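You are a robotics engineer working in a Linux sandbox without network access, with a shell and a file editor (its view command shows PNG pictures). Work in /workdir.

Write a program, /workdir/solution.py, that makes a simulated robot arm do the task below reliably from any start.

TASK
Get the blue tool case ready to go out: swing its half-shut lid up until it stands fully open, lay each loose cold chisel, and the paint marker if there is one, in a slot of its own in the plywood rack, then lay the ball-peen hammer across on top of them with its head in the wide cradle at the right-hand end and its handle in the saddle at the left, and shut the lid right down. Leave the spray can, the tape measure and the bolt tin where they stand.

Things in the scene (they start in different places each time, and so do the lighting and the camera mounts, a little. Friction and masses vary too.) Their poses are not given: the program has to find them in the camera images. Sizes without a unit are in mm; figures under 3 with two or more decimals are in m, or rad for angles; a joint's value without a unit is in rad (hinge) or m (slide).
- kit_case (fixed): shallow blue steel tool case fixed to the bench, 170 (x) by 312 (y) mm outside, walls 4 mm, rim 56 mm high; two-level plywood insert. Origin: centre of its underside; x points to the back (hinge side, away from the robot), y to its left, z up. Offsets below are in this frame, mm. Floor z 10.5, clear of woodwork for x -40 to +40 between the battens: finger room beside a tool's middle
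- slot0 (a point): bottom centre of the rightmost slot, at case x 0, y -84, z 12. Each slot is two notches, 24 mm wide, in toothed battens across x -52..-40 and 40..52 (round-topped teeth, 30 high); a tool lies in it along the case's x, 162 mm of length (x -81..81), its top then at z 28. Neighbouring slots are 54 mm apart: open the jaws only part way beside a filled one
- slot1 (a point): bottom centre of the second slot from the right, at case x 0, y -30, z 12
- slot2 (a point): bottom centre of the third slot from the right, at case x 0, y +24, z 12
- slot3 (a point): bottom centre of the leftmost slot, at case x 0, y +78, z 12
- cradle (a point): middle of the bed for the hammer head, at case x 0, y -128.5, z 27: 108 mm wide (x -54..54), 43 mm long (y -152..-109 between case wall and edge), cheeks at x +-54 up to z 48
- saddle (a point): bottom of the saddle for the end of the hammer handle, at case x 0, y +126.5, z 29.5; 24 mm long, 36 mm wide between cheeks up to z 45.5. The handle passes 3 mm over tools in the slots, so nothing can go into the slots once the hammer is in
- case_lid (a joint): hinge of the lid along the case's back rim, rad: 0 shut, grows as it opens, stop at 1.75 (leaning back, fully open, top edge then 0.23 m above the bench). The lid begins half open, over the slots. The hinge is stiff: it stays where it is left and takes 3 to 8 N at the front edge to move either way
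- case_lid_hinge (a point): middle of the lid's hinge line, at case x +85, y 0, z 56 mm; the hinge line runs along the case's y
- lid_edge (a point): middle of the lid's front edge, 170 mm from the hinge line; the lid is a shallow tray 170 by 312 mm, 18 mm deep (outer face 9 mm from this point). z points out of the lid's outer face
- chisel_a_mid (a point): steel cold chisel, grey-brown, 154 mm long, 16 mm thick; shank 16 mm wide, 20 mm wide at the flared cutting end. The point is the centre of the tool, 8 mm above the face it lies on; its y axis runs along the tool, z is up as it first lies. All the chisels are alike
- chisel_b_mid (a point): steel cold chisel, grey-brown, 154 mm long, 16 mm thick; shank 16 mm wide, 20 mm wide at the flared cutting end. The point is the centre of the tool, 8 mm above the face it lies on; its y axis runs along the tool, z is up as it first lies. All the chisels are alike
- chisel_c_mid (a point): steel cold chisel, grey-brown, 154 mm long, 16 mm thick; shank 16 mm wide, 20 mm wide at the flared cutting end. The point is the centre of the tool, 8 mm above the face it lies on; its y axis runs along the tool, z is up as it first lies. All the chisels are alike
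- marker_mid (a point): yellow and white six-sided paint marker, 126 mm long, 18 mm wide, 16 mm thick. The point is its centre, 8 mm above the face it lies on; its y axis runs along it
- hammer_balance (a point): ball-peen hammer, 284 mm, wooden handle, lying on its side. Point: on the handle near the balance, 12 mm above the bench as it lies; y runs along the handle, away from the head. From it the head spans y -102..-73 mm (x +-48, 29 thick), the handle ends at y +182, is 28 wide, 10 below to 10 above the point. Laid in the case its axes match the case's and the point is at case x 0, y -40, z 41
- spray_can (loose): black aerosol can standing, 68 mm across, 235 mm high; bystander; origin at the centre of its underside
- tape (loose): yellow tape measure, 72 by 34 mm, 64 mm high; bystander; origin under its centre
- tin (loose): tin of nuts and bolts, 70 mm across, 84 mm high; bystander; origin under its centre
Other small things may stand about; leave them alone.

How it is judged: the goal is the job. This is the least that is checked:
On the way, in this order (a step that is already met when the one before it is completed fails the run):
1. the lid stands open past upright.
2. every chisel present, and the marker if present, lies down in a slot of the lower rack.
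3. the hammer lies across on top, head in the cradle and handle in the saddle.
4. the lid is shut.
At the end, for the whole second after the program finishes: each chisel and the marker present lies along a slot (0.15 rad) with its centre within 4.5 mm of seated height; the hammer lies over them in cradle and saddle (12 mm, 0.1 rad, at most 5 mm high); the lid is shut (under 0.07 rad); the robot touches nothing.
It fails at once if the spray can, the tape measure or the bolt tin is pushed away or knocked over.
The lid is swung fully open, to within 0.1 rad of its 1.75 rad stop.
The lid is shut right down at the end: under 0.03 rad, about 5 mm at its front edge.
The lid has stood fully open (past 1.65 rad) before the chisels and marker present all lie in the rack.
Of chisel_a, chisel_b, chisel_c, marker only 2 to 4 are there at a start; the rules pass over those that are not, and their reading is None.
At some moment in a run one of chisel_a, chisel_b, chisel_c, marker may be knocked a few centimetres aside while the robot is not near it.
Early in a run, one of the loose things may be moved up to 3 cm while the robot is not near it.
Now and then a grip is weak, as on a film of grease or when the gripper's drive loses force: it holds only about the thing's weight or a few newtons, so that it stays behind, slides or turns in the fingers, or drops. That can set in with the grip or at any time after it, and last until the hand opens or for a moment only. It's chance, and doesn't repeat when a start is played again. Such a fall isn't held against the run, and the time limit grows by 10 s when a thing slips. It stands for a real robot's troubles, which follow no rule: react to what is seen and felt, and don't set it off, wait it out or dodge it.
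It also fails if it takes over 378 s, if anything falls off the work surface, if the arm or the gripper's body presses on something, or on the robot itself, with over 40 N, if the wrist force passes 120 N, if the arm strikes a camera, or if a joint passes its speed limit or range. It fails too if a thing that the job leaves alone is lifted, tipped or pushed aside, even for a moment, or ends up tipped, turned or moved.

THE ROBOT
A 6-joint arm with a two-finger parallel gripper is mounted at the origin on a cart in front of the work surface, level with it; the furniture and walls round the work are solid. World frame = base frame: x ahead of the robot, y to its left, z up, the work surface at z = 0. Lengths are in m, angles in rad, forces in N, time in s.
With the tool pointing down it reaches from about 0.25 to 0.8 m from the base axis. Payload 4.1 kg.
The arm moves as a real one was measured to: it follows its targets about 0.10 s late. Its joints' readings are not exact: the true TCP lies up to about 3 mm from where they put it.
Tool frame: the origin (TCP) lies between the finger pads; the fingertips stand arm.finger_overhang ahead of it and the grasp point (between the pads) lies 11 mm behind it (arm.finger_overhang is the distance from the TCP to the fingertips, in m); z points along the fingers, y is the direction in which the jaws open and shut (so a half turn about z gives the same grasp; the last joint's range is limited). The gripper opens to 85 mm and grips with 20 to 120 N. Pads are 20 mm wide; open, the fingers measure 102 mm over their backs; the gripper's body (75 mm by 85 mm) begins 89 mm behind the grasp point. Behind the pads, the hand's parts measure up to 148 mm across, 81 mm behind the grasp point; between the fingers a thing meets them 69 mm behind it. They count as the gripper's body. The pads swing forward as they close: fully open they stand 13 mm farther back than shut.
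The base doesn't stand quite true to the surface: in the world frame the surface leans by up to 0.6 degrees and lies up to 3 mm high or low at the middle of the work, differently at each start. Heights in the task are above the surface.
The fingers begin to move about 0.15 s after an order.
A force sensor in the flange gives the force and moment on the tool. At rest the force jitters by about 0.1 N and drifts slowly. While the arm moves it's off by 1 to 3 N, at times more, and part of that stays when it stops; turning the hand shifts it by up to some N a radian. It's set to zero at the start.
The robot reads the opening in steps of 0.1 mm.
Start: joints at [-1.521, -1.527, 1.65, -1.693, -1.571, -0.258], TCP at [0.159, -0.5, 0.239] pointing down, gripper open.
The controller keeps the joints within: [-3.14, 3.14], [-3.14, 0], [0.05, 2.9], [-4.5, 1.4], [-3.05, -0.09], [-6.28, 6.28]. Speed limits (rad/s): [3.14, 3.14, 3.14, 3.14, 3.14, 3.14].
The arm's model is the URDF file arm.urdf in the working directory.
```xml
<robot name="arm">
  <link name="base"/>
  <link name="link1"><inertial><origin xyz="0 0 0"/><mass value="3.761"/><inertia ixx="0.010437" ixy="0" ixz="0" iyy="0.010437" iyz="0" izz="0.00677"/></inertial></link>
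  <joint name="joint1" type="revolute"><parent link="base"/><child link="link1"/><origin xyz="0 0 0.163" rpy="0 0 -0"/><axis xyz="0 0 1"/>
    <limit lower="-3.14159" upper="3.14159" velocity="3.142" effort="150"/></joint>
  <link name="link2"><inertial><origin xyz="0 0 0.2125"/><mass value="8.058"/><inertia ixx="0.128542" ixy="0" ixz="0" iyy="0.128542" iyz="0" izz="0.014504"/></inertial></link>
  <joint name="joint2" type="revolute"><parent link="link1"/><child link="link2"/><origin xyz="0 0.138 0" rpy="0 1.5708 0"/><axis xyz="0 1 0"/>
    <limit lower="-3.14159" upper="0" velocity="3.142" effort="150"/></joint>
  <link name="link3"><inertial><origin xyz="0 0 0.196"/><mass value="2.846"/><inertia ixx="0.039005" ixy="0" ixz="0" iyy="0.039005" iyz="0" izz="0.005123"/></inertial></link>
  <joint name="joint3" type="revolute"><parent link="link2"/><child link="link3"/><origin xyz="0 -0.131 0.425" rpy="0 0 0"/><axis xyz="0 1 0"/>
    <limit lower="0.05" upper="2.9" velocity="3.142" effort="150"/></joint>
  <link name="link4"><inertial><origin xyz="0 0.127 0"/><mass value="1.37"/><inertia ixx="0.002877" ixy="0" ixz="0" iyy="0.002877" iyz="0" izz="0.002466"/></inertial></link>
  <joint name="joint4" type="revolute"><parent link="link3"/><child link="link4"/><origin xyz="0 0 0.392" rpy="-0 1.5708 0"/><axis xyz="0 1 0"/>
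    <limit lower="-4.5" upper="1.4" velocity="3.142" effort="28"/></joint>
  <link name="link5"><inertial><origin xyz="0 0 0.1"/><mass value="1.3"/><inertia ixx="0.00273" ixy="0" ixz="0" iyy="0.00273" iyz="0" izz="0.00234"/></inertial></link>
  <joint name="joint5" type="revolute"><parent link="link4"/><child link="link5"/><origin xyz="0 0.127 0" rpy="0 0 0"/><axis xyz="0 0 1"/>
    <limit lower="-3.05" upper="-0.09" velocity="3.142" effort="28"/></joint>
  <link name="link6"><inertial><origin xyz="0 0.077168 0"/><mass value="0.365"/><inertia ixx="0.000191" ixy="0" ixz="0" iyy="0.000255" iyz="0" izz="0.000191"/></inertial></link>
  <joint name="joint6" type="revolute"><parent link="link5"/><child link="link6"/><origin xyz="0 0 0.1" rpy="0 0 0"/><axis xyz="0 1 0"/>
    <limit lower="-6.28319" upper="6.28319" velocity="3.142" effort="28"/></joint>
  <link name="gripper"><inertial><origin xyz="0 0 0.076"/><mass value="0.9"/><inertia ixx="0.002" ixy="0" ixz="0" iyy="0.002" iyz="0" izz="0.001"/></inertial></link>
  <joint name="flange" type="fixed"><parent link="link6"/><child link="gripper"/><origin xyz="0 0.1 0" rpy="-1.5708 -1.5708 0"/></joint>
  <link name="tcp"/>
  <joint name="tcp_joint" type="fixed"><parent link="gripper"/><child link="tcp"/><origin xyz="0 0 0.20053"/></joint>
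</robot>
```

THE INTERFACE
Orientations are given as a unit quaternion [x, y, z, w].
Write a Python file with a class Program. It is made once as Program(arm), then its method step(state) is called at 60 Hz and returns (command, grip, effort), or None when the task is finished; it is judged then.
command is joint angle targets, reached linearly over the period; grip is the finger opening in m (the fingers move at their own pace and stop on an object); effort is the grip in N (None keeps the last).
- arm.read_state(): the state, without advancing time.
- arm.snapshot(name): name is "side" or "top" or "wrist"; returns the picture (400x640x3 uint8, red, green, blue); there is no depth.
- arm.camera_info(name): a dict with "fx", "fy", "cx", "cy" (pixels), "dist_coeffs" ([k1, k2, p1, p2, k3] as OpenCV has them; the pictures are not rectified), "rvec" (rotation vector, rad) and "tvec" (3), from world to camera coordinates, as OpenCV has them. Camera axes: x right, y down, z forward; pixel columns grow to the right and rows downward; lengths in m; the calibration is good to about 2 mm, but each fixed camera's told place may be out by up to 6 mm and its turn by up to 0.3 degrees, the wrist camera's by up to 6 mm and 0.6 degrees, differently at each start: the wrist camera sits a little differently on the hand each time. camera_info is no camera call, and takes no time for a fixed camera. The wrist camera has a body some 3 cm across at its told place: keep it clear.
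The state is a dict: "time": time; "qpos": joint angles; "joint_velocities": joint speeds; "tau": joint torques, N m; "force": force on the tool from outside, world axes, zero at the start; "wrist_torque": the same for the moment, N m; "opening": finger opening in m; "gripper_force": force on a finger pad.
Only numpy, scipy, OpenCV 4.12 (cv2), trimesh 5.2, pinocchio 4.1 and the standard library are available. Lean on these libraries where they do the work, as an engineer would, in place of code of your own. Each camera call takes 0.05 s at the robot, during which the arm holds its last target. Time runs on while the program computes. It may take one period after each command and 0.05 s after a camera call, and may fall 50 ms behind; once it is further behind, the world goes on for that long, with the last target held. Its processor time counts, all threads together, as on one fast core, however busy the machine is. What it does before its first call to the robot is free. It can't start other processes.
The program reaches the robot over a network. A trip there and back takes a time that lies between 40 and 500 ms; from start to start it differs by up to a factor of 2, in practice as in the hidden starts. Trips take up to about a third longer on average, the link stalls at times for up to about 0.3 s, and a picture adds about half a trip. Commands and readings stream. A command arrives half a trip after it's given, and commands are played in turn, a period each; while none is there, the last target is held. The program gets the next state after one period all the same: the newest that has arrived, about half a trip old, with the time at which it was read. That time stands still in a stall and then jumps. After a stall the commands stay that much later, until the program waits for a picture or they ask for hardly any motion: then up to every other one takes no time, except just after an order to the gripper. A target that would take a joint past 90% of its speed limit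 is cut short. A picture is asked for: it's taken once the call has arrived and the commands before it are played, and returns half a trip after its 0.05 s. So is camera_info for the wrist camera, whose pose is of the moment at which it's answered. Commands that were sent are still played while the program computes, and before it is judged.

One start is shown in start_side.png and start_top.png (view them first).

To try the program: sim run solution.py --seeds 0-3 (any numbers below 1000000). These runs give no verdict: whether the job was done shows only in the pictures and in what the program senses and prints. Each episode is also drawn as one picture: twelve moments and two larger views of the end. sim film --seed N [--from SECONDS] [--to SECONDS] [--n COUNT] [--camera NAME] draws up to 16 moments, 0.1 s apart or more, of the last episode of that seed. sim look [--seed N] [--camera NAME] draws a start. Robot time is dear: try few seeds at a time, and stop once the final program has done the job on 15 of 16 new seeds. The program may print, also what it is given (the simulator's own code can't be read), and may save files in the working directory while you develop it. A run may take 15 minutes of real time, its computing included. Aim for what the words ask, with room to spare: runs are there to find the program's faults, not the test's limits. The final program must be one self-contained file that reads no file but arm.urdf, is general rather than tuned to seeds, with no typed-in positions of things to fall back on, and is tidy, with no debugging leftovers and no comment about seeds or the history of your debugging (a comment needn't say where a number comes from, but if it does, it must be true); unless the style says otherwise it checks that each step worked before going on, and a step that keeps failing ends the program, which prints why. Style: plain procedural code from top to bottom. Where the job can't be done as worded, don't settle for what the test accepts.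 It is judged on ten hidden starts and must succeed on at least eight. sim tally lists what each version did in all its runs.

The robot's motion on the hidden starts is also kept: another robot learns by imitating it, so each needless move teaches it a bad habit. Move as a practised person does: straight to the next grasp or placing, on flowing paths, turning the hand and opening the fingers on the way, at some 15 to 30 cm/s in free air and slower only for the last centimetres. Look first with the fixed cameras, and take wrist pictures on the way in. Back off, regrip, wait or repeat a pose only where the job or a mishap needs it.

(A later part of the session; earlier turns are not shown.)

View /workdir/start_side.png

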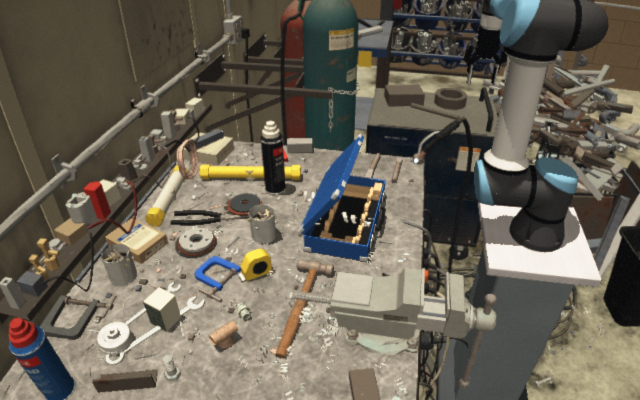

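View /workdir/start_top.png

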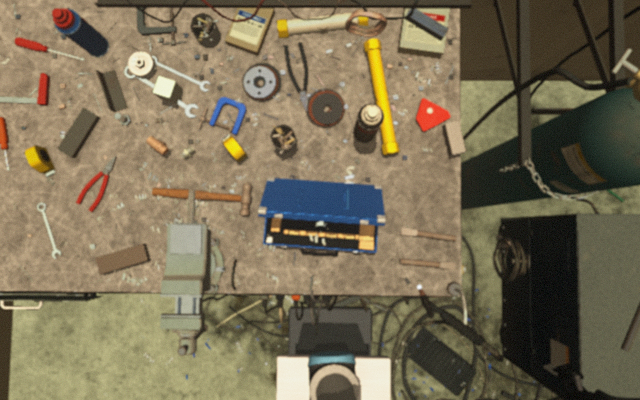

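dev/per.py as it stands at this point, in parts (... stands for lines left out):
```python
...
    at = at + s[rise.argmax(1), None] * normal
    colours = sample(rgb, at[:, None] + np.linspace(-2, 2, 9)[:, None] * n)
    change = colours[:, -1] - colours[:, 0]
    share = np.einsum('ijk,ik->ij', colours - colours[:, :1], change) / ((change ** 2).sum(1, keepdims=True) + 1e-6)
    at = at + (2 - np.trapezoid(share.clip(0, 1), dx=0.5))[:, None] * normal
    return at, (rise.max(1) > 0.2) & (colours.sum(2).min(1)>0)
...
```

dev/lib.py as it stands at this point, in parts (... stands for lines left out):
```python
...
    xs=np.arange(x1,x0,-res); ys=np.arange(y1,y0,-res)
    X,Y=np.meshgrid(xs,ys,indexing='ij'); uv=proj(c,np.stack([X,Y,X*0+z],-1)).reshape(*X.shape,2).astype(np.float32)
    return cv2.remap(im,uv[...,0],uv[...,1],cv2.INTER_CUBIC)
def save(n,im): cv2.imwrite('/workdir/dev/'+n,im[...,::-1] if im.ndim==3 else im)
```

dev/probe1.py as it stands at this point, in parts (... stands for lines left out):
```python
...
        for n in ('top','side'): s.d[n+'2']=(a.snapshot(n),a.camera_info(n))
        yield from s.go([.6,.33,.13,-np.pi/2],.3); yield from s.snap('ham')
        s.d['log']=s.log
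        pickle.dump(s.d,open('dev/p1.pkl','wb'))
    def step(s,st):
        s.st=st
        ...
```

```bash
cd /workdir; cat > solution.py <<'E'
"""Pack the blue tool case: open the lid, rack the chisels and the marker, lay the hammer on top, shut the lid.

The procedure is pack_case(), at the end of the file. Whatever moves the arm is a generator that yields once per
control period. A hand pose is (x, y, z, yaw) of the TCP with the fingers pointing down; yaw is the heading of the
tool's x axis, the side on which the wrist camera sits. Other poses are 4x4 matrices. Units are m, rad, N and s.
"""
from types import SimpleNamespace

import cv2
import numpy as np
import pinocchio as pin
from numpy.linalg import inv, norm
from scipy.optimize import least_squares, linear_sum_assignment

cv2.setNumThreads(1)

# The case, in its own frame.
CASE_X, CASE_Y, WALL, RIM, FLOOR = 0.085, 0.156, 0.004, 0.056, 0.0105
SLOT_Y, SLOT_Z = np.array([-0.084, -0.030, 0.024, 0.078]), 0.012
HINGE = (CASE_X, 0.0, RIM)
LID_LENGTH, LID_DEPTH, LID_STOP = 0.170, 0.018, 1.75
HAMMER_SEAT = np.array([0.0, -0.040, 0.041])

# The things to pack. A thing's x axis runs along it, towards the blade, the cap or the head.
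# span: its extent; band: the extent of its coloured part (shank, cap, handle); width: of that part;
# lying: the height of its axis above what it lies on; hold: where along it to grip.
KINDS = {
    'chisel': SimpleNamespace(span=(-0.077, 0.077), band=(-0.077, 0.031), width=0.016, lying=0.008,
                              hold=-0.005, effort=40),
    'marker': SimpleNamespace(span=(-0.063, 0.063), band=(0.023, 0.063), width=0.018, lying=0.008,
                              hold=0.0, effort=40),
    'hammer': SimpleNamespace(span=(-0.182, 0.102), band=(-0.182, 0.073), width=0.024, lying=0.012,
                              hold=0.030, effort=70),
}
HEAD_AT, HEAD_HALF, HEAD_RADIUS = 0.0875, 0.048, 0.0145

# The hand.
PAD_HALF, PAD_LENGTH, PAD_SKIN, FINGER = 0.00992, 0.0615, 0.0012, 0.0085
WIDE, NARROW = 0.085, 0.050

PERIOD = 1 / 60
FAST, BRISK, SLOW, CREEP = 0.27, 0.16, 0.045, 0.006
TURN_RADIUS = 0.14  # metres of path that a radian of turning counts for
TRIES = 5


class StepFailed(Exception):
    pass


# ---------------------------------------------------------------- geometry

def frame(position=(0, 0, 0), rotvec=(0, 0, 0)):
    T = np.eye(4)
    T[:3, :3], T[:3, 3] = cv2.Rodrigues(np.array(rotvec, float))[0], position
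    return T


def apply(T, points):
    return np.asarray(points) @ T[:3, :3].T + T[:3, 3]


def heading(T):
    return np.arctan2(T[1, 0], T[0, 0])


def wrap(angle, period=2 * np.pi):
    return (angle + period / 2) % period - period / 2


def grid(*axes):
    return np.stack(np.meshgrid(*axes, indexing='ij'), -1)


def hand_frame(pose):
    return frame(pose[:3], (0, 0, pose[3])) @ np.diag([1.0, -1.0, -1.0, 1.0])


def lid_frame(angle):
    return frame(HINGE, (0, angle, 0))


def case_pose(job, x, y, z, turn=-np.pi):
    """A hand pose given in the case's frame; by default the camera is on the side away from the lid."""
    return np.r_[apply(job.case, (x, y, z)), heading(job.case) + turn]


def in_case_frame(job, point):
    return apply(inv(job.case), point[:3])


def over_case(job, point, margin=0.0):
    x, y, _ = in_case_frame(job, point)
    return abs(x) < CASE_X + margin and abs(y) < CASE_Y + margin


def tip_reach(job, opening):
    """How far the fingertips stand ahead of the TCP: the pads swing back as they open."""
    return job.arm.finger_overhang - 0.013 * (opening / WIDE) ** 2.7


def ground_height(job, points, ignore):
    """Height of the bench, the case and the racked tools under points; all in the case's frame."""
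    x, y = abs(points[..., 0]), points[..., 1]
    to_slot = abs(y[..., None] - SLOT_Y).min(-1)
    tooth = 0.015 + np.sqrt(np.maximum(0.015 ** 2 - (0.027 - to_slot) ** 2, 0))
    height = np.where(abs(x - 0.046) < 0.006, np.where(to_slot < 0.012, SLOT_Z, tooth), FLOOR)
    for tool in job.tools:
        if tool is not ignore and tool.slot is not None:
            height[(abs(y - SLOT_Y[tool.slot]) < 0.008) & (x < KINDS[tool.kind].span[1])] = 0.028
    height = np.where(y < -0.109, np.where(x > 0.054, 0.048, 0.027), height)
    height = np.where((abs(y - 0.1265) < 0.012) & (x < 0.046), np.where(x > 0.018, 0.0455, 0.0295), height)
    height[(x > CASE_X - WALL) | (abs(y) > CASE_Y - WALL)] = RIM
    height[(x > CASE_X) | (abs(y) > CASE_Y)] = 0.0
    return height


def resting_pose(job, kind, x, y, yaw, ignore):
    """The pose of a thing that lies at x, y, yaw in the case's frame, on the bench or across the case's parts."""
    shape = KINDS[kind]
    along = np.linspace(shape.span[0] + 0.003, shape.span[1] - 0.003, 75)
    flat = frame((x, y, 0), (0, 0, yaw))
    height = ground_height(job, apply(flat, grid(along, [-0.004, 0.004], [0.0])), ignore).max((1, 2))
    back, front = along < shape.hold, along >= shape.hold
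    slope = (height[front] - height[back, None]) / (along[front] - along[back, None])
    level = height[back, None] + slope * (shape.hold - along[back, None])
    slope, level = slope.flat[level.argmax()], level.max()
    return job.case @ flat @ frame((0, 0, level - slope * shape.hold + shape.lying), (0, -np.arctan(slope), 0))


# ---------------------------------------------------------------- pictures

def make_view(rgb, info, pose):
    return SimpleNamespace(rgb=np.float32(rgb), pose=pose, k1=info['dist_coeffs'][0], cues=None,
                           focal=np.array([info['fx'], info['fy']]), centre=np.array([info['cx'], info['cy']]))


def told_pose(info):
    return inv(frame(info['tvec'], info['rvec']))


def project(view, points):
    local = (points - view.pose[:3, 3]) @ view.pose[:3, :3]
    n = local[..., :2] / np.maximum(local[..., 2:], 1e-3)
    r2 = np.minimum(n[..., :1] ** 2 + n[..., 1:] ** 2, 2.0)
    return n * (1 + view.k1 * r2) * view.focal + view.centre


def sample(image, pixels):
    """The image's values at an array of pixel positions; zero outside the picture."""
    rows = np.float32(pixels).reshape(len(pixels), -1, 2)
    return cv2.remap(image, rows, None, cv2.INTER_LINEAR).reshape(pixels.shape[:-1] + image.shape[2:])


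def ramp(value, low, high):
    return np.clip((value - low) / (high - low), 0, 1)


def blueness(view):
    return np.log((view.rgb[..., 2] + 5) / (view.rgb[..., 0] + 5)).clip(0, 0.7)


def colour_cues(job, view):
    """For each kind, how much each pixel looks like it. Colour ratios against the bench's are blind to shadows."""
    if view.cues is None:
        log = np.log(cv2.GaussianBlur(view.rgb, (0, 0), 0.8) + 3)
        red, yellow, light = log[..., 0] - log[..., 1], log[..., 1] - log[..., 2], log[..., 1]
        around = grid(np.arange(-0.17, 0.13, 0.005), np.arange(-0.33, 0.5, 0.005), [0.0]).reshape(-1, 3)
        around = around[(abs(around[:, 1]) > CASE_Y + 0.02) | (around[:, 0] < -CASE_X - 0.03)]
        bench = sample(cv2.merge([red, yellow, light]), project(view, apply(job.case, around)))
        bench = bench[(bench[:, 2] > np.log(45)) & (abs(bench[:, 1] - 0.15) < 0.3)]
        if len(bench):
            red, yellow = red - float(np.median(bench[:, 0])), yellow - float(np.median(bench[:, 1]))
        steel = ramp(red, 0.02, 0.06) * ramp(yellow, 0.24, 0.16) * ramp(light, np.log(28), np.log(38))
        cap = ramp(yellow, 0.6, 0.9) * ramp(red, 0.35, 0.25)
        wood = ramp(red, 0.18, 0.28) * ramp(red, 0.9, 0.7) * ramp(yellow, 0.15, 0.3) * ramp(yellow, 1.3, 1.0)
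        view.cues = dict(chisel=steel, marker=cap, hammer=np.maximum(wood, 0.5 * steel), handle=wood, red=red,
                         light=light)
        view.cues = {name: np.float32(cue) for name, cue in view.cues.items()}
    return view.cues


# ---------------------------------------------------------------- fitting a model's edges to a picture

def edge_points(edges, step):
    """Edges are (start, end, way into the object). Each row is a point, one along the edge and one inside."""
    rows = []
    for start, end, inward in edges:
        start, run = np.array(start, float), np.subtract(end, start)
        points = start + np.linspace(0.1, 0.9, max(8, int(norm(run) / step)))[:, None] * run
        rows.append(np.stack([points, points + 0.01 * run, points + 0.001 * np.array(inward) / norm(inward)], 1))
    return np.concatenate(rows)


def edge_normals(pixels):
    along = pixels[:, 1] - pixels[:, 0]
    normal = np.c_[-along[:, 1], along[:, 0]] / norm(along, axis=1, keepdims=True)
    return normal * np.sign((normal * (pixels[:, 2] - pixels[:, 0])).sum(1, keepdims=True))


def find_edges(colour, cue, at, normal, reach):
    """Along each normal, the cue's steepest rise, refined to where the colour is half changed."""
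    steps, n = np.arange(-reach, reach + 0.1, 0.5), normal[:, None]
    line = at[:, None] + steps[:, None] * n
    rise = sample(cue, line + n) - sample(cue, line - n)
    at = at + steps[rise.argmax(1), None] * normal
    profile = np.atleast_3d(sample(colour, at[:, None] + np.linspace(-2, 2, 9)[:, None] * n))
    change = profile[:, -1] - profile[:, 0]
    share = np.einsum('ijk,ik->ij', profile - profile[:, :1], change) / ((change ** 2).sum(1, keepdims=True) + 1e-6)
    share = share.clip(0, 1)
    at = at + (2 - 0.25 * (share[:, 1:] + share[:, :-1]).sum(1))[:, None] * normal
    in_picture = ((at > 3) & (at < np.array(cue.shape[::-1]) - 4)).all(1)
    return at, (rise.max(1) > 0.2) & in_picture


def fit_edges(colour, cue, model, sigma, search, noise):
    """Fit model(p), the pixels of some edge_points, to a picture; p is expected within sigma of zero.

    Returns p and, for each edge point, whether it was found where the fit puts it."""
    p, sigma = np.zeros(len(sigma)), np.array(sigma)
    pixels = model(p)
    at, normal = pixels[:, 0], edge_normals(pixels)
    shifts = grid(*[np.arange(-search, search + 1, 2)] * 2).reshape(-1, 1, 2)
    rise = sample(cue, at + shifts + 2 * normal) - sample(cue, at + shifts - 2 * normal)
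    at = at + shifts[rise.clip(-0.3, 0.5).sum(1).argmax()]
    for reach in (5, 3, 2):
        found, seen = find_edges(colour, cue, at, normal, reach)

        def residuals(p):
            return np.r_[((model(p)[:, 0] - found) * normal).sum(1) * seen / (noise * reach / 2), p / sigma]

        fit = least_squares(residuals, p, loss='cauchy', x_scale=sigma, max_nfev=8)
        p, pixels = fit.x, model(fit.x)
        at, normal = pixels[:, 0], edge_normals(pixels)
    return p, seen & (abs(fit.fun[:len(seen)]) < 3)


def fit_mount(job, rgb, opening):
    """Correct the wrist camera's place on the hand from the outlines of the black finger pads."""
    w, inner, outer, tip = PAD_HALF, opening / 2, opening / 2 + PAD_SKIN, tip_reach(job, WIDE)
    root = tip - PAD_LENGTH
    edges = [((-w, outer, root), (w, outer, root), (0, 0, 1))]
    for side in (1, -1):
        edges += [((w, side * inner, tip), (-w, side * inner, tip), (0, 0, -1)),
                  ((-w, side * inner, tip), (-w, side * inner, root), (1, 0, 0)),
                  ((w, side * outer, tip), (w, side * outer, root), (0, -side, 0))]
    points, view = edge_points(edges, 0.0025), make_view(rgb, job.lens, job.mount)

    def model(p):
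        return project(view, apply(job.mount @ inv(job.mount @ frame(p[:3], p[3:])), points))

    darkness = -np.log(view.rgb.mean(2) + 10)
    p, seen = fit_edges(view.rgb, darkness, model, [0.004] * 3 + [0.006] * 3, search=22, noise=0.3)
    if seen.mean() < 0.5:
        raise StepFailed('the finger pads are not where the wrist camera should see them')
    job.mount = job.mount @ frame(p[:3], p[3:])


def box_outline(low, high, eye):
    """The silhouette edges of an axis-aligned box, seen from eye."""
    corners, edges = np.array([low, high], float), []
    facing = np.array([eye < corners[0], eye > corners[1]])
    for i, j in ((1, 2), (2, 0), (0, 1)):
        for a, b in np.ndindex(2, 2):
            if facing[a, i] != facing[b, j]:
                line = corners.copy()
                line[:, i], line[:, j] = corners[a, i], corners[b, j]
                edges.append((*line, corners.mean(0) - line.mean(0)))
    return edges


def case_outline(view, case, angle):
    """Points on the borders of the blue paint: those of the body in its frame, those of the lid in the lid's."""
    eye = apply(inv(case), view.pose[:3, 3])
    x, y = CASE_X - WALL, CASE_Y - WALL
    front = FLOOR if eye[0] > -x else RIM
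    body = [e for e in box_outline((-CASE_X, -CASE_Y, 0), (CASE_X, CASE_Y, RIM), eye) if e[0][0] < CASE_X]
    body += [((-x, -0.1, front), (-x, y, front), (-1, 0, 0)), ((x, -0.1, FLOOR), (x, y, FLOOR), (1, 0, 0))]
    lid = box_outline((-LID_LENGTH, -CASE_Y, 0), (0, CASE_Y, LID_DEPTH), apply(inv(lid_frame(angle)), eye))
    return edge_points(body, 0.006), edge_points([e for e in lid if e[0][0] < 0], 0.008)


def fit_case(job, view, height, tilt, search):
    """Refine the case's pose and the lid's angle; height and tilt say how far those may be out."""
    body, lid = case_outline(view, job.case, job.lid)

    def model(p):
        points = np.concatenate([body, apply(lid_frame(job.lid + p[6]), lid)])
        return project(view, apply(job.case @ frame(p[:3], p[3:6]), points))

    p, seen = fit_edges(view.rgb, blueness(view), model, [0.01, 0.01, height, tilt, tilt, 0.03, 0.2], search, 0.4)
    if seen.mean() < 0.25:
        raise StepFailed('the outline of the case does not match the picture')
    job.case, job.lid = job.case @ frame(p[:3], p[3:6]), job.lid + p[6]


def scan_lid(job, view, angles):
    """Of the given lid angles, take the one whose outline matches the picture best."""
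    cue, scores = blueness(view), []
    for angle in angles:
        pixels = project(view, apply(job.case @ lid_frame(angle), case_outline(view, job.case, angle)[1]))
        at, normal = pixels[:, 0], edge_normals(pixels)
        inside, outside = sample(cue + 1, at + 3 * normal), sample(cue + 1, at - 3 * normal)
        scores.append(((inside - outside) * (np.minimum(inside, outside) >= 1)).sum())
    job.lid = angles[np.argmax(scores)]


def find_case(job, view):
    """The case is the largest blue patch within the arm's reach; its straight front rim gives the first guess."""
    points = grid(np.arange(0.25, 0.8, 0.002), np.arange(-0.6, 0.6, 0.002), [RIM])[:, :, 0]
    plan = sample(view.rgb, project(view, points))
    blue = (plan[..., 2] > 1.5 * plan[..., 0] + 10) & (plan[..., 2] > 1.2 * plan[..., 1])
    count, labels, stats, _ = cv2.connectedComponentsWithStats(cv2.dilate(np.uint8(blue), np.ones((5, 5))))
    if count < 2:
        raise StepFailed('no blue case in sight')
    patch = points[blue & (labels == 1 + stats[1:, cv2.CC_STAT_AREA].argmax())]
    yaw = wrap(np.radians(cv2.minAreaRect(np.float32(patch[:, :2]))[2]), np.pi / 2)
    turn = frame(rotvec=(0, 0, yaw))
    x, y, _ = apply(inv(turn), patch).T
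    rim = y[x < x.min() + 0.03]
    job.case = turn @ frame((x.min() + CASE_X + 0.002, (rim.min() + rim.max()) / 2, 0))
    scan_lid(job, view, np.arange(0.3, 1.5, 0.04))
    fit_case(job, view, height=1e-4, tilt=1e-4, search=4)


# ---------------------------------------------------------------- finding the things

def find_bars(job, view, cue, kind, region, height):
    """Bars of the size of a kind's coloured part, on a plan of the region: (centre, yaw) in the case's frame."""
    shape, cell = KINDS[kind], 0.003
    points = grid(np.arange(*region[0], cell), np.arange(*region[1], cell), [height])[:, :, 0]
    plan = sample(cue, project(view, apply(job.case, points)))
    half, side = (shape.band[1] - shape.band[0]) / 2, shape.width / 2
    reach = int((half + 0.015) / cell) + 1
    offsets = grid(*[np.arange(-reach, reach + 1) * cell] * 2)
    yaws, scores = np.arange(0, np.pi, min(0.2, 0.7 * side / half)), []
    for yaw in yaws:
        along, across = abs(offsets @ (np.cos(yaw), np.sin(yaw))), abs(offsets @ (-np.sin(yaw), np.cos(yaw)))
        core = (along < half) & (across < side - 0.002)
        flanks = (along < half) & (abs(across - side - 0.007) < 0.004)
        ends = (abs(along - half - 0.008) < 0.004) & (across < side)
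        kernel = core / core.sum() - flanks / flanks.sum() - 0.3 * ends / ends.sum()
        scores.append(cv2.filter2D(plan, -1, np.float32(kernel), borderType=cv2.BORDER_CONSTANT))
    scores, bars = np.array(scores), []
    while scores.max() > 0.5:
        k, i, j = np.unravel_index(scores.argmax(), scores.shape)
        bars.append((points[i, j], yaws[k]))
        offset, yaw = points[..., :2] - points[i, j, :2], yaws[k]
        scores[:, (abs(offset @ (np.cos(yaw), np.sin(yaw))) < half) & (abs(offset @ (-np.sin(yaw), np.cos(yaw))) < 0.012)] = 0
    return bars


def strip(view, image, pose, along, across, lift=0.0):
    """The image over a patch of a thing's own x-y plane; one row for each place along it."""
    return sample(image, project(view, apply(pose, grid(along, across, [lift])[:, :, 0])))


def rest_of_thing(view, kind, pose):
    """How plainly the blade, the marker's barrel or the hammer's head shows, if the thing lies at this pose."""
    cues = view.cues
    if kind == 'hammer':
        head = np.linspace(0.02, 0.04, 6)
        return strip(view, cues['chisel'], pose, HEAD_AT + np.linspace(-0.008, 0.008, 5), np.r_[head, -head]).mean()
    along = np.linspace(0.039, 0.072, 16) if kind == 'chisel' else np.linspace(-0.055, 0.015, 16)
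    across = np.r_[-0.016, -0.013, np.linspace(-0.005, 0.005, 5), 0.013, 0.016]

    def contrast(image):
        patch = strip(view, image, pose, along, across)
        core, flanks = patch[:, 2:-2].mean(1), np.array([patch[:, :2].mean(1), patch[:, -2:].mean(1)])
        return np.median(core - flanks, axis=1)

    if kind == 'marker':
        return contrast(cues['light']).min()
    return contrast(cues['light']).clip(-0.2, 0.2).min() + 10 * contrast(cues['red']).clip(-0.005, 0.025).min()


def thing_outline(view, kind, pose):
    """Points on the outline of a thing's coloured part, in its frame. The first 16 are those of the two ends."""
    shape, eye = KINDS[kind], apply(inv(pose), view.pose[:3, 3])
    low, high = shape.band
    edges = []
    for x, inward in ((low, 1), (high, -1)):
        end_face_shows = x in shape.span and (eye[0] - x) * inward < 0
        z = -shape.lying if end_face_shows else shape.lying
        edges.append(((x, -0.004, 0.9 * z), (x, 0.004, 0.9 * z), (inward, 0, 0)))
    sideways = np.array([0, eye[2], -eye[1]]) / norm(eye[1:])
    profile = [(low, shape.width / 2), (high, shape.width / 2)]
    if kind == 'hammer':
        profile = [(low, 0.012), (-0.09, 0.013), (-0.01, 0.0115), (high, 0.0093)]
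    for side in (1, -1):
        line = [(x, 0, 0) + side * half * sideways for x, half in profile]
        edges += [(a, b, -side * sideways) for a, b in zip(line, line[1:])]
        if kind == 'hammer':
            y = side * HEAD_HALF
            edges.append(((HEAD_AT - 0.004, y, 0.003), (HEAD_AT + 0.004, y, 0.003), (0, -side, 0)))
    if kind == 'hammer':
        outer = np.array([eye[2], 0, HEAD_AT - eye[0]])
        outer = (HEAD_AT, 0, 0) + HEAD_RADIUS * outer / norm(outer)
        edges.append((outer - (0, 0.012, 0), outer + (0, 0.012, 0), (-1, 0, 0)))
    return edge_points(edges, 0.004)


def fit_thing(view, kind, pose, sigma, search, keep=slice(None)):
    """Refine a thing's pose; sigma is for its x, y, z, pitch and yaw. Also says which outline points were seen."""
    points, cue = thing_outline(view, kind, pose)[keep], view.cues[kind]

    def moved(p):
        return pose @ frame(p[:3], (0, p[3], p[4]))

    p, seen = fit_edges(cue, cue, lambda p: project(view, apply(moved(p), points)), sigma, search, noise=0.7)
    return moved(p), seen


def find_things(job, view, kind, refine=True):
    """The poses of all things of a kind that the view shows in and around the case."""
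    shape, cues, eye = KINDS[kind], colour_cues(job, view), in_case_frame(job, view.pose[:3, 3])
    region = ((-0.18, 0.24), (-0.2, 0.6) if kind == 'hammer' else (-0.42, 0.2))
    cue, middle, poses = cues['handle' if kind == 'hammer' else kind], np.mean(shape.band), []
    for centre, yaw in find_bars(job, view, cue, kind, region, shape.lying + 0.012):
        options = []
        for way in (yaw, yaw + np.pi):
            point = centre
            for _ in range(3):
                x, y = point[:2] - middle * np.array([np.cos(way), np.sin(way)])
                ignore = min(job.tools, key=lambda t: abs(in_case_frame(job, t.pose[:3, 3])[1] - y), default=None)
                pose = resting_pose(job, kind, x, y, way, None if kind == 'hammer' else ignore)
                height = in_case_frame(job, apply(pose, (middle, 0, 0)))[2]
                point = eye + (centre - eye) * (height - eye[2]) / (centre[2] - eye[2])
            if refine:
                raised = over_case(job, pose[:3, 3], 0.06)
                sigma = (0.01, 0.01, 0.01, 0.1, 0.1) if raised else (0.01, 0.01, 0.0005, 0.003, 0.1)
                pose, _ = fit_thing(view, kind, pose, sigma, search=8)
            options.append((rest_of_thing(view, kind, pose), pose))
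        evidence, pose = max(options, key=lambda option: option[0])
        job.note(kind, 'evidence', [round(float(o[0]), 2) for o in options], in_case_frame(job, pose[:3, 3]), heading(pose))
        if kind == 'chisel' or evidence > 0.1:
            poses.append(pose)
    return poses


def slot_of(job, kind, pose):
    """The slot in which a tool at this pose lies seated, or None."""
    local = inv(job.case) @ pose
    x, y, z = local[:3, 3]
    slot = int(abs(SLOT_Y - y).argmin())
    seated = (abs(y - SLOT_Y[slot]) < 0.006 and abs(wrap(heading(local), np.pi)) < 0.12
              and abs(x) + KINDS[kind].span[1] < CASE_X - 0.001 and z < SLOT_Z + 0.019)
    return slot if seated else None


def update_tools(job, view, refine=True):
    """Match what the view shows to the known tools, and add any new ones. Returns those that were seen."""
    seen = []
    for kind in ('chisel', 'marker'):
        known, poses = [t for t in job.tools if t.kind == kind], find_things(job, view, kind, refine)
        gaps = np.array([[norm(t.pose[:2, 3] - p[:2, 3]) for t in known] for p in poses])
        gaps = gaps.reshape(len(poses), len(known))
        allowed = [0.3 if t.lost else 0.08 for t in known]
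        pairs = zip(*linear_sum_assignment(np.where(gaps < allowed, gaps, 1.0)))
        matches = {i: known[j] for i, j in pairs if gaps[i, j] < allowed[j]}
        for i, pose in enumerate(poses):
            tool = matches.get(i)
            if tool is None and len(known) < (3 if kind == 'chisel' else 1):
                tool = SimpleNamespace(kind=kind, tries=0)
                known.append(tool)
                job.tools.append(tool)
            if tool is not None:
                tool.pose, tool.slot, tool.lost = pose, slot_of(job, kind, pose), False
                seen.append(id(tool))
    return seen


def pose_in_hand(job, view, thing, expected):
    """Where a held thing now lies in the hand, given where it was gripped: it may have slid or turned."""
    hand, cue = hand_frame(job.pose), colour_cues(job, view)[thing.kind]
    grip = frame(apply(inv(expected), (0, 0, 0)) * (1, 0, 0))
    points = thing_outline(view, thing.kind, hand @ expected)
    keep = apply(expected, points[:, 0])[:, 0] > PAD_HALF + 0.002
    if keep.sum() < 12:
        return expected
    probes = np.stack([points[keep, 0] + k * (points[keep, 2] - points[keep, 0]) for k in (1.5, -1.5)])
    changes = grid(np.arange(-0.024, 0.025, 0.002), np.arange(-0.8, 0.81, 0.1)).reshape(-1, 2)
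    poses = [expected @ grip @ frame(rotvec=(0, pitch, 0)) @ inv(grip) @ frame((slide, 0, 0))
             for slide, pitch in changes]
    values = sample(cue, project(view, np.array([apply(hand @ pose, probes) for pose in poses])))
    scores = (values[:, 0] - values[:, 1]).mean(1) - abs(changes) @ (2.0, 0.1)
    pose, seen = fit_thing(view, thing.kind, hand @ poses[scores.argmax()], (0.004, 0.001, 0.001, 0.04, 0.02), 0, keep)
    job.note('in hand', thing.kind, changes[scores.argmax()], scores.max(), seen.mean(), (inv(hand @ expected) @ pose)[:3, 3], pin.log3((inv(hand @ expected) @ pose)[:3, :3]))
    return inv(hand) @ pose if seen.mean() > 0.5 else expected


# ---------------------------------------------------------------- moving

def tcp_frame(job, q):
    pin.framesForwardKinematics(job.model, job.data, q)
    return job.data.oMf[job.tcp].homogeneous.copy()


def aim(job, pose):
    """Make a hand pose the arm's target."""
    goal, q = hand_frame(pose), job.q
    for _ in range(3):
        now = tcp_frame(job, q)
        error = np.r_[goal[:3, 3] - now[:3, 3], pin.log3(goal[:3, :3] @ now[:3, :3].T)]
        q = q + np.linalg.solve(pin.computeFrameJacobian(job.model, job.data, q, job.tcp, pin.LOCAL_WORLD_ALIGNED), error)
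    job.pose, job.q = np.array(pose), q


def measured_pose(job):
    T = tcp_frame(job, job.state['qpos'])
    return np.r_[T[:3, 3], job.pose[3] + wrap(heading(T) - job.pose[3])]


def trajectory(start, legs, easing):
    """Poses, a period apart, along legs of (pose, speed); starts, corners and stops are rounded off over easing s."""
    poses = np.array([start] + [pose for pose, _ in legs])
    lengths = norm(np.diff(poses, axis=0) * (1, 1, 1, TURN_RADIUS), axis=1)
    times = np.r_[0, np.cumsum(lengths / [speed for _, speed in legs] + 1e-6)]
    window = np.hanning(int(easing / PERIOD))
    ticks = np.arange(-easing, times[-1] + easing, PERIOD)
    return np.array([np.convolve(np.interp(ticks, times, column), window / window.sum(), 'valid')
                     for column in poses.T]).T


def hold(seconds):
    for _ in range(round(seconds / PERIOD)):
        yield


def move(job, *legs, limit=35.0, carrying=False, easing=0.45, watch=0.0):
    """Follow the legs and go on feeling for watch s. Returns None, or 'blocked' or 'dropped' if it stopped short."""
    poses = trajectory(job.pose, legs, easing)
    rest = job.state['force'].copy()
    for pose in list(poses) + [poses[-1]] * round(watch / PERIOD):
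        velocity = pose - job.pose
        aim(job, pose)
        yield
        if norm(job.state['force'] - rest) > limit:
            for pose in trajectory(job.pose, [(measured_pose(job), FAST)], 0.12):
                aim(job, pose)
                yield
            return 'blocked'
        if carrying and job.state['opening'] < 0.008:
            for share in np.linspace(1, 0, 12):
                aim(job, job.pose + share * velocity)
                yield
            return 'dropped'
    return None


def travel(job, *legs):
    """A move with an empty hand, on which nothing should be met."""
    if (yield from move(job, *legs)):
        raise StepFailed('the hand ran into something')


def raised(pose, height):
    return np.r_[pose[:2], max(pose[2], height), pose[3]]


def above(pose, height):
    return pose + (0, 0, height, 0)


def route(job, start, goal, speed):
    """Legs from start to goal, around the front of the open lid if it stands in the way."""
    legs, ends = [], [in_case_frame(job, start), in_case_frame(job, goal)]
    for (x, y, z), (_, other_y, _), pose in zip(ends, ends[::-1], (start, goal)):
        if x > 0.03 and abs(y) > CASE_Y and other_y * np.sign(y) < CASE_Y:
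            corner = apply(job.case, (0.015, np.sign(y) * min(abs(y), CASE_Y + 0.09), z))
            legs.append((np.r_[corner, pose[3] + 0.15 * (start[3] + goal[3] - 2 * pose[3])], speed))
    return legs + [(goal, speed)]


def go_to(job, goal):
    """Rise out of whatever the empty hand is in and go to a pose above the work."""
    up = raised(job.pose, job.case[2, 3] + 0.085)
    yield from travel(job, (up, BRISK), *route(job, up, goal, FAST))


def wrist_view(job):
    for _ in range(TRIES):
        yield from hold(0.12)
        rgb = job.arm.snapshot('wrist')
        job.state = job.arm.read_state()
        if abs(job.state['qpos'] - job.q).max() < 0.002:
            break
    return make_view(rgb, job.lens, tcp_frame(job, job.state['qpos']) @ job.mount)


def close_fingers(job, effort):
    """Grip. Says whether the fingers hold something firmly."""
    job.opening, job.effort = 0.0, effort
    for _ in range(round(2.0 / PERIOD)):
        before = job.state
        yield
        still = job.state['time'] > before['time'] and abs(job.state['opening'] - before['opening']) < 0.00015
        if job.state['opening'] < 0.008:
            return False
        if still and job.state['gripper_force'] > 0.6 * effort:
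            return True
    return False


def open_fingers(job, opening):
    job.opening = opening
    clear = min(job.state['opening'] + 0.008, opening - 0.002)
    for _ in range(round(2.0 / PERIOD)):
        yield
        if job.state['opening'] > clear:
            return
    raise StepFailed('the fingers do not open')


# ---------------------------------------------------------------- picking and placing

def lid_clearance(job, pose):
    """The least distance from the hand's linkage, body and camera to the open lid."""
    parts = np.concatenate([grid([-0.02, 0.02], [-0.062, 0, 0.062], [-0.06, -0.1]).reshape(-1, 3),
                            grid([-0.038, 0.038], [-0.043, 0.043], [-0.1, -0.15, -0.2]).reshape(-1, 3),
                            job.mount[:3, 3] + grid(*[[-0.016, 0.016]] * 3).reshape(-1, 3)])
    local = apply(inv(job.case @ lid_frame(job.lid)) @ hand_frame(pose), parts)
    beyond = np.maximum((-LID_LENGTH, -CASE_Y, 0) - local, local - (0, CASE_Y, 1.0 if over_case(job, pose) else LID_DEPTH))
    return beyond.max(1).min()


def hand_yaw(job, thing, point):
    """The hand's yaw for a thing: the jaws across it, the camera towards the hammer's head or away from the lid."""
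    liked = heading(job.case) - (0.9 * np.pi if over_case(job, point) else 0.55 * np.pi)
    if thing.kind == 'hammer':
        return liked + wrap(heading(thing.pose) - liked)
    return liked + wrap(heading(thing.pose) - liked, np.pi)


def plan_grip(job, thing):
    """The hand pose and opening for a grip as near the thing's balance as the things around it allow."""
    shape, to_case, options = KINDS[thing.kind], inv(job.case), []
    others = [apply(t.pose, grid(np.linspace(*KINDS[t.kind].span, 40), [0.0], [0.0]).reshape(-1, 3))
              for t in job.tools if t is not thing and t.slot is None]
    for shift in (0, 0.008, -0.008, 0.016, -0.016, 0.024, -0.024):
        point = apply(thing.pose, (shape.hold + shift, 0, 0))
        tip = point[2] - shape.lying + 0.0035
        pose = np.r_[point[:2], tip + tip_reach(job, shape.width), hand_yaw(job, thing, point)]
        near_lid = max(0.0, 0.012 - lid_clearance(job, pose))
        for opening in (NARROW, 0.040, shape.width + 0.012):
            across = np.linspace(shape.width / 2 + 0.002, opening / 2 + FINGER + 0.002, 8)
            tips = grid(np.linspace(-0.012, 0.012, 7), np.r_[across, -across], [tip_reach(job, shape.width)])
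            tips = apply(hand_frame(pose), tips.reshape(-1, 3))
            local = apply(to_case, tips)
            clash = np.mean(ground_height(job, local, thing) > local[:, 2])
            clash += sum(np.mean(norm(tips[:, None] - other, axis=2).min(1) < 0.010) for other in others)
            options.append((clash + 10 * near_lid + abs(shift) + 0.3 * (NARROW - opening), pose, opening))
    return min(options, key=lambda option: option[0])[1:]


def pick(job, thing):
    """Go down from the viewpoint and grip. Returns the thing's pose in the hand, or None if that failed."""
    pose, job.opening = plan_grip(job, thing)
    lined_up = raised(above(pose, 0.045), job.case[2, 3] + 0.08 if over_case(job, pose, 0.05) else 0.0)
    turning = abs(pose[3] - job.pose[3]) > 0.5
    trouble = yield from move(job, (lined_up, FAST), (above(pose, 0.012), BRISK), (pose, SLOW),
                              limit=25.0 if turning else 15.0)
    job.note('pick', thing.kind, pose, job.opening, trouble)
    if trouble and job.pose[2] > pose[2] + 0.004:
        return None
    if trouble:
        yield from move(job, (above(job.pose, 0.002), SLOW), easing=0.2)
    opening = job.opening
    if not (yield from close_fingers(job, KINDS[thing.kind].effort)):
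        yield from open_fingers(job, opening)
        return None
    held = inv(hand_frame(job.pose)) @ thing.pose
    facing = np.sign(held[0, 0])
    pitch = np.arcsin(held[2, 0])
    return frame((held[0, 3], 0, held[2, 3]), (np.pi, 0, 0)) @ frame(rotvec=(0, 0, np.pi * (facing < 0))) @ frame(rotvec=(0, pitch, 0))


def placing_pose(job, held, seat, turn):
    """The hand pose that brings a held thing's origin to seat, in the case's frame, once it has come level."""
    to_grip = apply(inv(held), (0, 0, 0))
    skew = wrap(heading(held), np.pi)
    pose = case_pose(job, *seat, turn + skew)
    level = frame(rotvec=(0, 0, pose[3] - heading(held)))
    return pose + np.r_[apply(level, (to_grip[0], to_grip[1], abs(to_grip[2]))), 0]


def carry_and_place(job, thing, held, lift, seat, turn, release):
    """Carry a gripped thing along the lift legs to the case, look at it and lay it down. Says if all went well."""
    hover = above(placing_pose(job, held, seat, turn), 0.092 - seat[2])
    trouble = yield from move(job, *lift, *route(job, lift[-1][0], hover, FAST), carrying=True)
    if not trouble:
        view = yield from wrist_view(job)
        trouble = 'dropped' if job.state['opening'] < 0.008 else None
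    if not trouble:
        pose = placing_pose(job, pose_in_hand(job, view, thing, held), seat, turn)
        trouble = yield from move(job, (above(pose, 0.085 - seat[2]), BRISK), (above(pose, 0.022), BRISK),
                                  (above(pose, 0.0005), SLOW), limit=22.0, carrying=True, watch=0.1)
        if trouble == 'blocked' and job.pose[2] < pose[2] + 0.004:
            trouble = None
    job.note('place', thing.kind, job.pose, trouble)
    if trouble:
        print(f'The {thing.kind} was {trouble} on the way; looking for it again.')
    thing.pose, thing.lost = hand_frame(measured_pose(job)) @ held, bool(trouble)
    yield from open_fingers(job, release)
    return not trouble


# ---------------------------------------------------------------- the steps

def rack_viewpoint(job):
    return case_pose(job, 0.035, 0.0, 0.17)


def viewpoint(job, thing):
    """Where the wrist camera sees all of a thing between the fingers, on the way down to it."""
    point = apply(thing.pose, (KINDS[thing.kind].hold, 0, 0))
    if over_case(job, point, 0.03):
        return case_pose(job, 0.0, -0.02, 0.2, -np.pi / 2) if thing.kind == 'hammer' else rack_viewpoint(job)
    pose = np.r_[point[:2], job.case[2, 3] + 0.13, hand_yaw(job, thing, point)]
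    pose[:3] = apply(hand_frame(pose), (0, -0.014, 0))
    return pose if lid_clearance(job, pose) > 0.012 else raised(pose, job.case[2, 3] + 0.25)


def well_placed_to_see(job, thing):
    offset = viewpoint(job, thing) - job.pose
    return norm(offset[:2]) < 0.03 and abs(offset[3]) < 0.4


def lookouts(job):
    """High viewpoints that together cover the bench round the case."""
    return [case_pose(job, 0.0, y, 0.27, turn) for y, turn in ((0.0, -np.pi), (-0.24, -np.pi / 2), (0.26, -np.pi / 2))]


def look_for(job, thing, update):
    """Bring the hand over a thing and measure it there; update(view) says whether the view showed it."""
    spare, goal = lookouts(job), viewpoint(job, thing)
    for _ in range(8):
        job.opening = NARROW
        yield from go_to(job, goal)
        view = yield from wrist_view(job)
        if update(view):
            if well_placed_to_see(job, thing):
                return view
            goal = viewpoint(job, thing)
        elif spare:
            thing.lost = True
            goal = spare.pop(int(np.argmin([norm(pose[:2] - thing.pose[:2, 3]) for pose in spare])))
        else:
            break
    raise StepFailed(f'cannot find the {thing.kind}')


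def open_lid(job):
    """Push the lid's front edge back along its arc with the sides of the fingers."""
    def pushing(angle):
        x, _, z = apply(lid_frame(angle), (-LID_LENGTH, 0, 0))
        return case_pose(job, x - PAD_HALF, 0.0, z - 0.020 + tip_reach(job, NARROW))

    ready = raised(pushing(job.lid) - np.r_[0.045 * job.case[:3, 0], 0], 0.2)
    yield from travel(job, (ready, FAST))
    fit_case(job, (yield from wrist_view(job)), height=0.003, tilt=0.005, search=20)
    job.opening = NARROW
    for attempt in range(3):
        start = pushing(job.lid) - np.r_[0.012 * job.case[:3, 0], 0]
        end = LID_STOP - 0.012 + 0.02 * attempt
        arc = [(pushing(angle), BRISK) for angle in np.linspace(job.lid, max(job.lid, end - 0.07), 16)]
        arc[0] = (arc[0][0], 2 * SLOW)
        yield from move(job, (start, BRISK), *arc, (pushing(end), 0.03), limit=20.0, watch=0.1)
        yield from move(job, (case_pose(job, 0.04, -0.02, 0.21), FAST), limit=np.inf)
        view = yield from wrist_view(job)
        scan_lid(job, view, np.arange(job.lid - 0.1, LID_STOP + 0.03, 0.04))
        fit_case(job, view, height=0.001, tilt=0.003, search=4)
        job.note('lid', job.lid, job.case[:3, 3], pin.log3(job.case[:3, :3]))
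        if job.lid > LID_STOP - 0.06:
            return
    raise StepFailed(f'the lid stays at {job.lid:.2f} rad')


def rack_tool(job, tool):
    """One try at bringing a chisel or the marker to the rightmost free slot."""
    yield from look_for(job, tool, lambda view: id(tool) in update_tools(job, view))
    if tool.slot is not None:
        return
    held = yield from pick(job, tool)
    if held is None:
        print(f'No firm grip on the {tool.kind}; looking at it again.')
        return
    slot = min(set(range(len(SLOT_Y))) - {t.slot for t in job.tools})
    lift = [(above(job.pose, 0.01), 2 * SLOW), (raised(above(job.pose, 0.04), job.case[2, 3] + 0.092), FAST)]
    seat = (0.0, SLOT_Y[slot], SLOT_Z + KINDS[tool.kind].lying)
    if (yield from carry_and_place(job, tool, held, lift, seat, -np.pi, release=0.040)):
        tool.slot = slot


def rack_tools(job):
    """Rack the tools, front ones first, until a look at the rack shows every one of them seated."""
    for _ in range(TRIES):
        while loose := [t for t in job.tools if t.slot is None]:
            tool = min(loose, key=lambda t: (not t.lost, not over_case(job, t.pose[:3, 3]), t.pose[0, 3]))
            tool.tries += 1
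            if tool.tries > TRIES:
                raise StepFailed(f'the {tool.kind} will not go into the rack')
            yield from rack_tool(job, tool)
        yield from go_to(job, rack_viewpoint(job))
        seen = update_tools(job, (yield from wrist_view(job)))
        for tool in job.tools:
            if id(tool) not in seen:
                tool.slot, tool.lost = None, True
        if all(tool.slot is not None for tool in job.tools):
            return
    raise StepFailed('the tools do not stay in the rack')


def update_hammer(job, view, refine=True):
    poses = find_things(job, view, 'hammer', refine)
    if poses:
        job.hammer.pose, job.hammer.lost = poses[0], False
    return bool(poses)


def hammer_is_seated(job):
    local = inv(job.case) @ job.hammer.pose
    error = local[:3, 3] - HAMMER_SEAT
    job.note('hammer seat', error, wrap(heading(local) + np.pi / 2), local[2, 0])
    return norm(error[:2]) < 0.010 and error[2] < 0.006 and abs(wrap(heading(local) + np.pi / 2)) < 0.05


def hammer_lift(job, view):
    """Legs that lift the hammer. On the bench the vice's screw overhangs the handle, so that is first swung out
    from under it, about the head and away from the robot, by as much as the picture shows to be hidden."""
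    top = job.case[2, 3] + 0.145
    if over_case(job, job.pose, 0.03):
        return [(above(job.pose, 0.01), SLOW), (raised(above(job.pose, 0.04), job.case[2, 3] + 0.092), BRISK)]
    along, across = np.arange(-0.12, 0.04, 0.002), np.arange(-0.010, 0.0101, 0.001)
    hidden = 1 - strip(view, view.cues['handle'], job.hammer.pose, along, across).mean(1)
    hidden = np.convolve(hidden, np.ones(7) / 7, 'valid').max()
    job.note('hidden', hidden)
    head = apply(job.hammer.pose, (HEAD_AT, 0, 0))
    swing = np.sign(job.hammer.pose[1, 0]) * (0.012 + 0.026 * hidden) / 0.12

    def swung(share, height):
        turn = frame(head, (0, 0, share * swing)) @ frame(-head)
        return np.r_[apply(turn, job.pose[:3]), job.pose[3] + share * swing] + (0, 0, height, 0)

    return [(swung(0, 0.005), SLOW), (swung(0.5, 0.007), 0.12), (swung(1, 0.009), 0.12), (swung(1, 0.07), BRISK),
            (raised(swung(0.5, 0), top), FAST)]


def lay_hammer(job):
    hammer = job.hammer
    for attempt in range(TRIES + 1):
        view = yield from look_for(job, hammer, lambda view: update_hammer(job, view))
        if hammer_is_seated(job):
            return
        if attempt == TRIES:
            break
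        held = yield from pick(job, hammer)
        if held is None:
            print('No firm grip on the hammer; looking at it again.')
            continue
        yield from carry_and_place(job, hammer, held, hammer_lift(job, view), HAMMER_SEAT, -np.pi / 2, NARROW)
    raise StepFailed('the hammer will not lie in its cradle and saddle')


def shut_lid(job):
    """Reach over the lid, draw it forward with the shut fingers and press it down on the rim."""
    def pressing(angle):
        x, _, z = apply(lid_frame(angle), (-0.148, 0, LID_DEPTH))
        return case_pose(job, x + FINGER, 0.0, z + tip_reach(job, 0.0), -np.pi / 2)

    job.opening, job.effort = 0.0, 40
    behind = pressing(LID_STOP + 0.14)
    top = job.case[2, 3] + HINGE[2] + LID_LENGTH + 0.035
    arc = [(pressing(angle), BRISK) for angle in np.linspace(LID_STOP, 0.1, 30)]
    trouble = yield from move(job, (raised(case_pose(job, 0.05, 0, 0, -np.pi / 2), top), FAST),
                              (raised(behind, top), FAST), (behind, BRISK), *arc, (pressing(0.012), SLOW), limit=28.0)
    if not trouble:
        trouble = yield from move(job, (above(pressing(0.0), -0.005), CREEP), limit=7.0, easing=0.1, watch=0.5)
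    gap = in_case_frame(job, job.pose)[2] - in_case_frame(job, pressing(0.0))[2]
    job.note('shut', trouble, gap)
    yield from move(job, (above(job.pose, 0.07), BRISK), limit=np.inf, watch=0.2)
    if not trouble or gap > 0.003:
        raise StepFailed(f'the lid did not come down on the rim (the fingers stopped {gap * 1000:.0f} mm above it)')


def survey(job):
    """Before moving: calibrate the wrist camera and find everything with the top camera."""
    arm = job.arm
    job.lens = arm.camera_info('wrist')
    job.mount = inv(tcp_frame(job, job.q)) @ told_pose(job.lens)
    fit_mount(job, arm.snapshot('wrist'), job.state['opening'])
    info = arm.camera_info('top')
    view = make_view(arm.snapshot('top'), info, told_pose(info))
    find_case(job, view)
    update_tools(job, view, refine=False)
    if not update_hammer(job, view, refine=False):
        raise StepFailed('no hammer in sight')
    if not job.tools:
        raise StepFailed('no chisel or marker in sight')


def pack_case(job):
    try:
        survey(job)
        yield from open_lid(job)
        yield from rack_tools(job)
        yield from lay_hammer(job)
        yield from shut_lid(job)
        print(f'Packed {len(job.tools)} tools and the hammer, and shut the lid.')
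    except StepFailed as failure:
        print(f'Giving up: {failure}.')


class Program:
    def __init__(self, arm):
        model = pin.buildModelFromUrdf('arm.urdf')
        self.job = job = SimpleNamespace(arm=arm, model=model, data=model.createData(), tcp=model.getFrameId('tcp'),
                                         opening=WIDE, effort=40, tools=[], note=lambda *a: None,
                                         hammer=SimpleNamespace(kind='hammer', pose=None, lost=False))
        job.state = arm.read_state()
        job.q = np.array(job.state['qpos'])
        start = tcp_frame(job, job.q)
        job.pose = np.r_[start[:3, 3], heading(start)]
        self.steps = pack_case(job)

    def step(self, state):
        self.job.state = state
        for _ in self.steps:
            return self.job.q, self.job.opening, self.job.effort
        return None
E
cat > dev/wrap_tail.py <<'E'

# ---- dev recording
import pickle as _pk, os as _os, time as _time, traceback as _tb
np.set_printoptions(precision=4,suppress=True,linewidth=200)
_Base=Program
_mv=make_view
_REC={'views':[],'log':[],'notes':[]}
_JOB=[]
def make_view(rgb,info,pose):
    j=_JOB[0]
    import copy
    _REC['views'].append(dict(rgb=np.array(rgb),info=info,pose=pose.copy(),t=j.state['time'],hand=j.pose.copy(),case=getattr(j,'case',None),lid=getattr(j,'lid',None),tools=copy.deepcopy(j.tools),hammer=copy.deepcopy(j.hammer),mount=j.mount.copy(),state=j.state))
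    return _mv(rgb,info,pose)
class Program(_Base):
    def __init__(s,arm):
        _Base.__init__(s,arm); _JOB.append(s.job)
        def note(*a):
            _REC['notes'].append((s.job.state['time'],a))
            if VERBOSE: print('%.1f'%s.job.state['time'],*a)
        s.job.note=note
    def step(s,st):
        try: r=_Base.step(s,st)
        except Exception: print(_tb.format_exc()); r=None
        j=s.job
        _REC['log'].append(np.r_[st['time'],j.pose,measured_pose(j),st['force'],st['wrist_torque'],j.opening,st['opening'],st['gripper_force']])
        if r is None:
            n=len(_os.listdir('dev/rec')); f='dev/rec/%03d_%d.pkl'%(n,_os.getpid()); _pk.dump(_REC,open(f,'wb')); print(f)
        return r
E
cat > dev/run.sh <<'E'
cd /workdir; mkdir -p dev/rec; (cat solution.py; echo "VERBOSE=${V:-1}"; [ -n "$X" ] && cat $X; cat dev/wrap_tail.py) > dev/devsol.py; sim run dev/devsol.py --seeds $1
E
cat > dev/t2.py <<'E'
import sys,os,time; os.chdir('/workdir'); sys.path[:0]=['/workdir','/workdir/dev']
import pickle, numpy as np, solution as S
from solution import *
np.set_printoptions(precision=4,suppress=True,linewidth=200)
d=pickle.load(open('dev/p1.pkl','rb'))
class A:
    finger_overhang=.008
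    def read_state(s): return d['start'][2]
    def snapshot(s,n): return d['start' if n=='wrist' else n][0]
    def camera_info(s,n): return d['start' if n=='wrist' else n][1]
job=Program(A()).job; job.note=print
t=time.time(); survey(job); print(time.time()-t,job.case[:3,3],heading(job.case),job.lid)
V={k:make_view(d[k][0],d[k][1],tcp_frame(job,d[k][2]['qpos'])@job.mount) for k in ['tools_hi','tools','lid0','lid1','open0','open1','ham']}
fit_case(job,V['lid0'],.003,.005,20); print(job.case[:3,3],job.lid)
t=time.time(); scan_lid(job,V['open0'],np.arange(.9,1.78,.04)); print(job.lid); fit_case(job,V['open0'],.001,.003,4); print(time.time()-t,job.case[:3,3],job.lid)
for k in ('tools_hi','tools','open0','open1'):
    t=time.time(); print(k); update_tools(job,V[k]); print(time.time()-t)
t=time.time(); update_hammer(job,V['ham']); print(time.time()-t)
for th in job.tools+[job.hammer]:
    t=time.time(); print(plan_grip(job,th),viewpoint(job,th),time.time()-t)
E
python3 dev/t2.py
```

```text
chisel evidence [-0.02, 0.32] [ 0.158  -0.2615  0.008 ] -1.3905841507788472
chisel evidence [-0.25, 0.13] [ 0.002  -0.2715  0.008 ] -1.5979915581850956
marker evidence [0.02, 0.36] [-0.0744 -0.2849  0.008 ] -1.857250817441474
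marker evidence [0.03, 0.02] [ 0.2282 -0.1796  0.008 ] 1.484341836145976
hammer evidence [0.0, 0.94] [0.0385 0.3679 0.012 ] -1.4784272880334037
0.29332399368286133 [0.5334 0.0028 0.    ] -0.1156581638430567 1.0373914872005405
[0.5349 0.0034 0.0008] 1.046715624793895
1.7400000000000007
0.03568530082702637 [0.5343 0.0023 0.0003] 1.7597945672753357
tools_hi
chisel evidence [0.0, 0.39] [ 0.1538 -0.2657  0.0155] -1.3770131688818785
chisel evidence [-0.05, 0.36] [ 0.001  -0.2731  0.0098] -1.5415045679332633
marker evidence [0.0, 0.38] [-0.0815 -0.2844  0.0079] -1.7393551386779458
marker evidence [0.01, -0.2] [ 0.1823 -0.1285  0.008 ] 0.22401263555170742
0.18887805938720703
tools
chisel evidence [0.03, 0.4] [ 0.1531 -0.2653  0.0141] -1.3789606449716851
chisel evidence [-0.02, 0.38] [ 0.0013 -0.2733  0.0133] -1.5392161524184804
marker evidence [-0.0, -0.1] [-0.0902 -0.369   0.006 ] 1.337511151771271
marker evidence [0.0, -0.23] [ 0.1933 -0.1214  0.008 ] 0.2621296092491399
marker evidence [-0.01, -0.42] [ 0.178  -0.1529  0.008 ] 0.1161670350845935
0.20783376693725586
open0
chisel evidence [0.1, 0.15] [ 0.0042 -0.2686  0.0145] -1.537465880944213
chisel evidence [-0.03, 0.13] [ 0.1603 -0.2644  0.0081] -1.3778592223186805
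0.1383345127105713
open1
chisel evidence [0.12, 0.0] [ 0.1481 -0.2247  0.0081] 1.7538168264386205
chisel evidence [-0.04, 0.0] [ 0.0049 -0.2707  0.0082] -1.5335912236174731
0.14258837699890137
0.12494683265686035
(array([ 0.6591, -0.2416,  0.0115, -1.3878]), 0.05) [ 0.6728 -0.239   0.1303 -1.3878] 0.01000523567199707
(array([ 0.5107, -0.2624,  0.0109, -1.5336]), 0.05) [ 0.5247 -0.2619  0.1303 -1.5336] 0.009196043014526367
(array([ 0.4236, -0.2721,  0.01  , -1.7394]), 0.05) [ 0.4374 -0.2744  0.1303 -1.7394] 0.009336233139038086
(array([ 0.6169,  0.334 ,  0.0111, -1.4784]), 0.05) [ 0.6308  0.3353  0.1303 -1.4784] 0.011863470077514648
```

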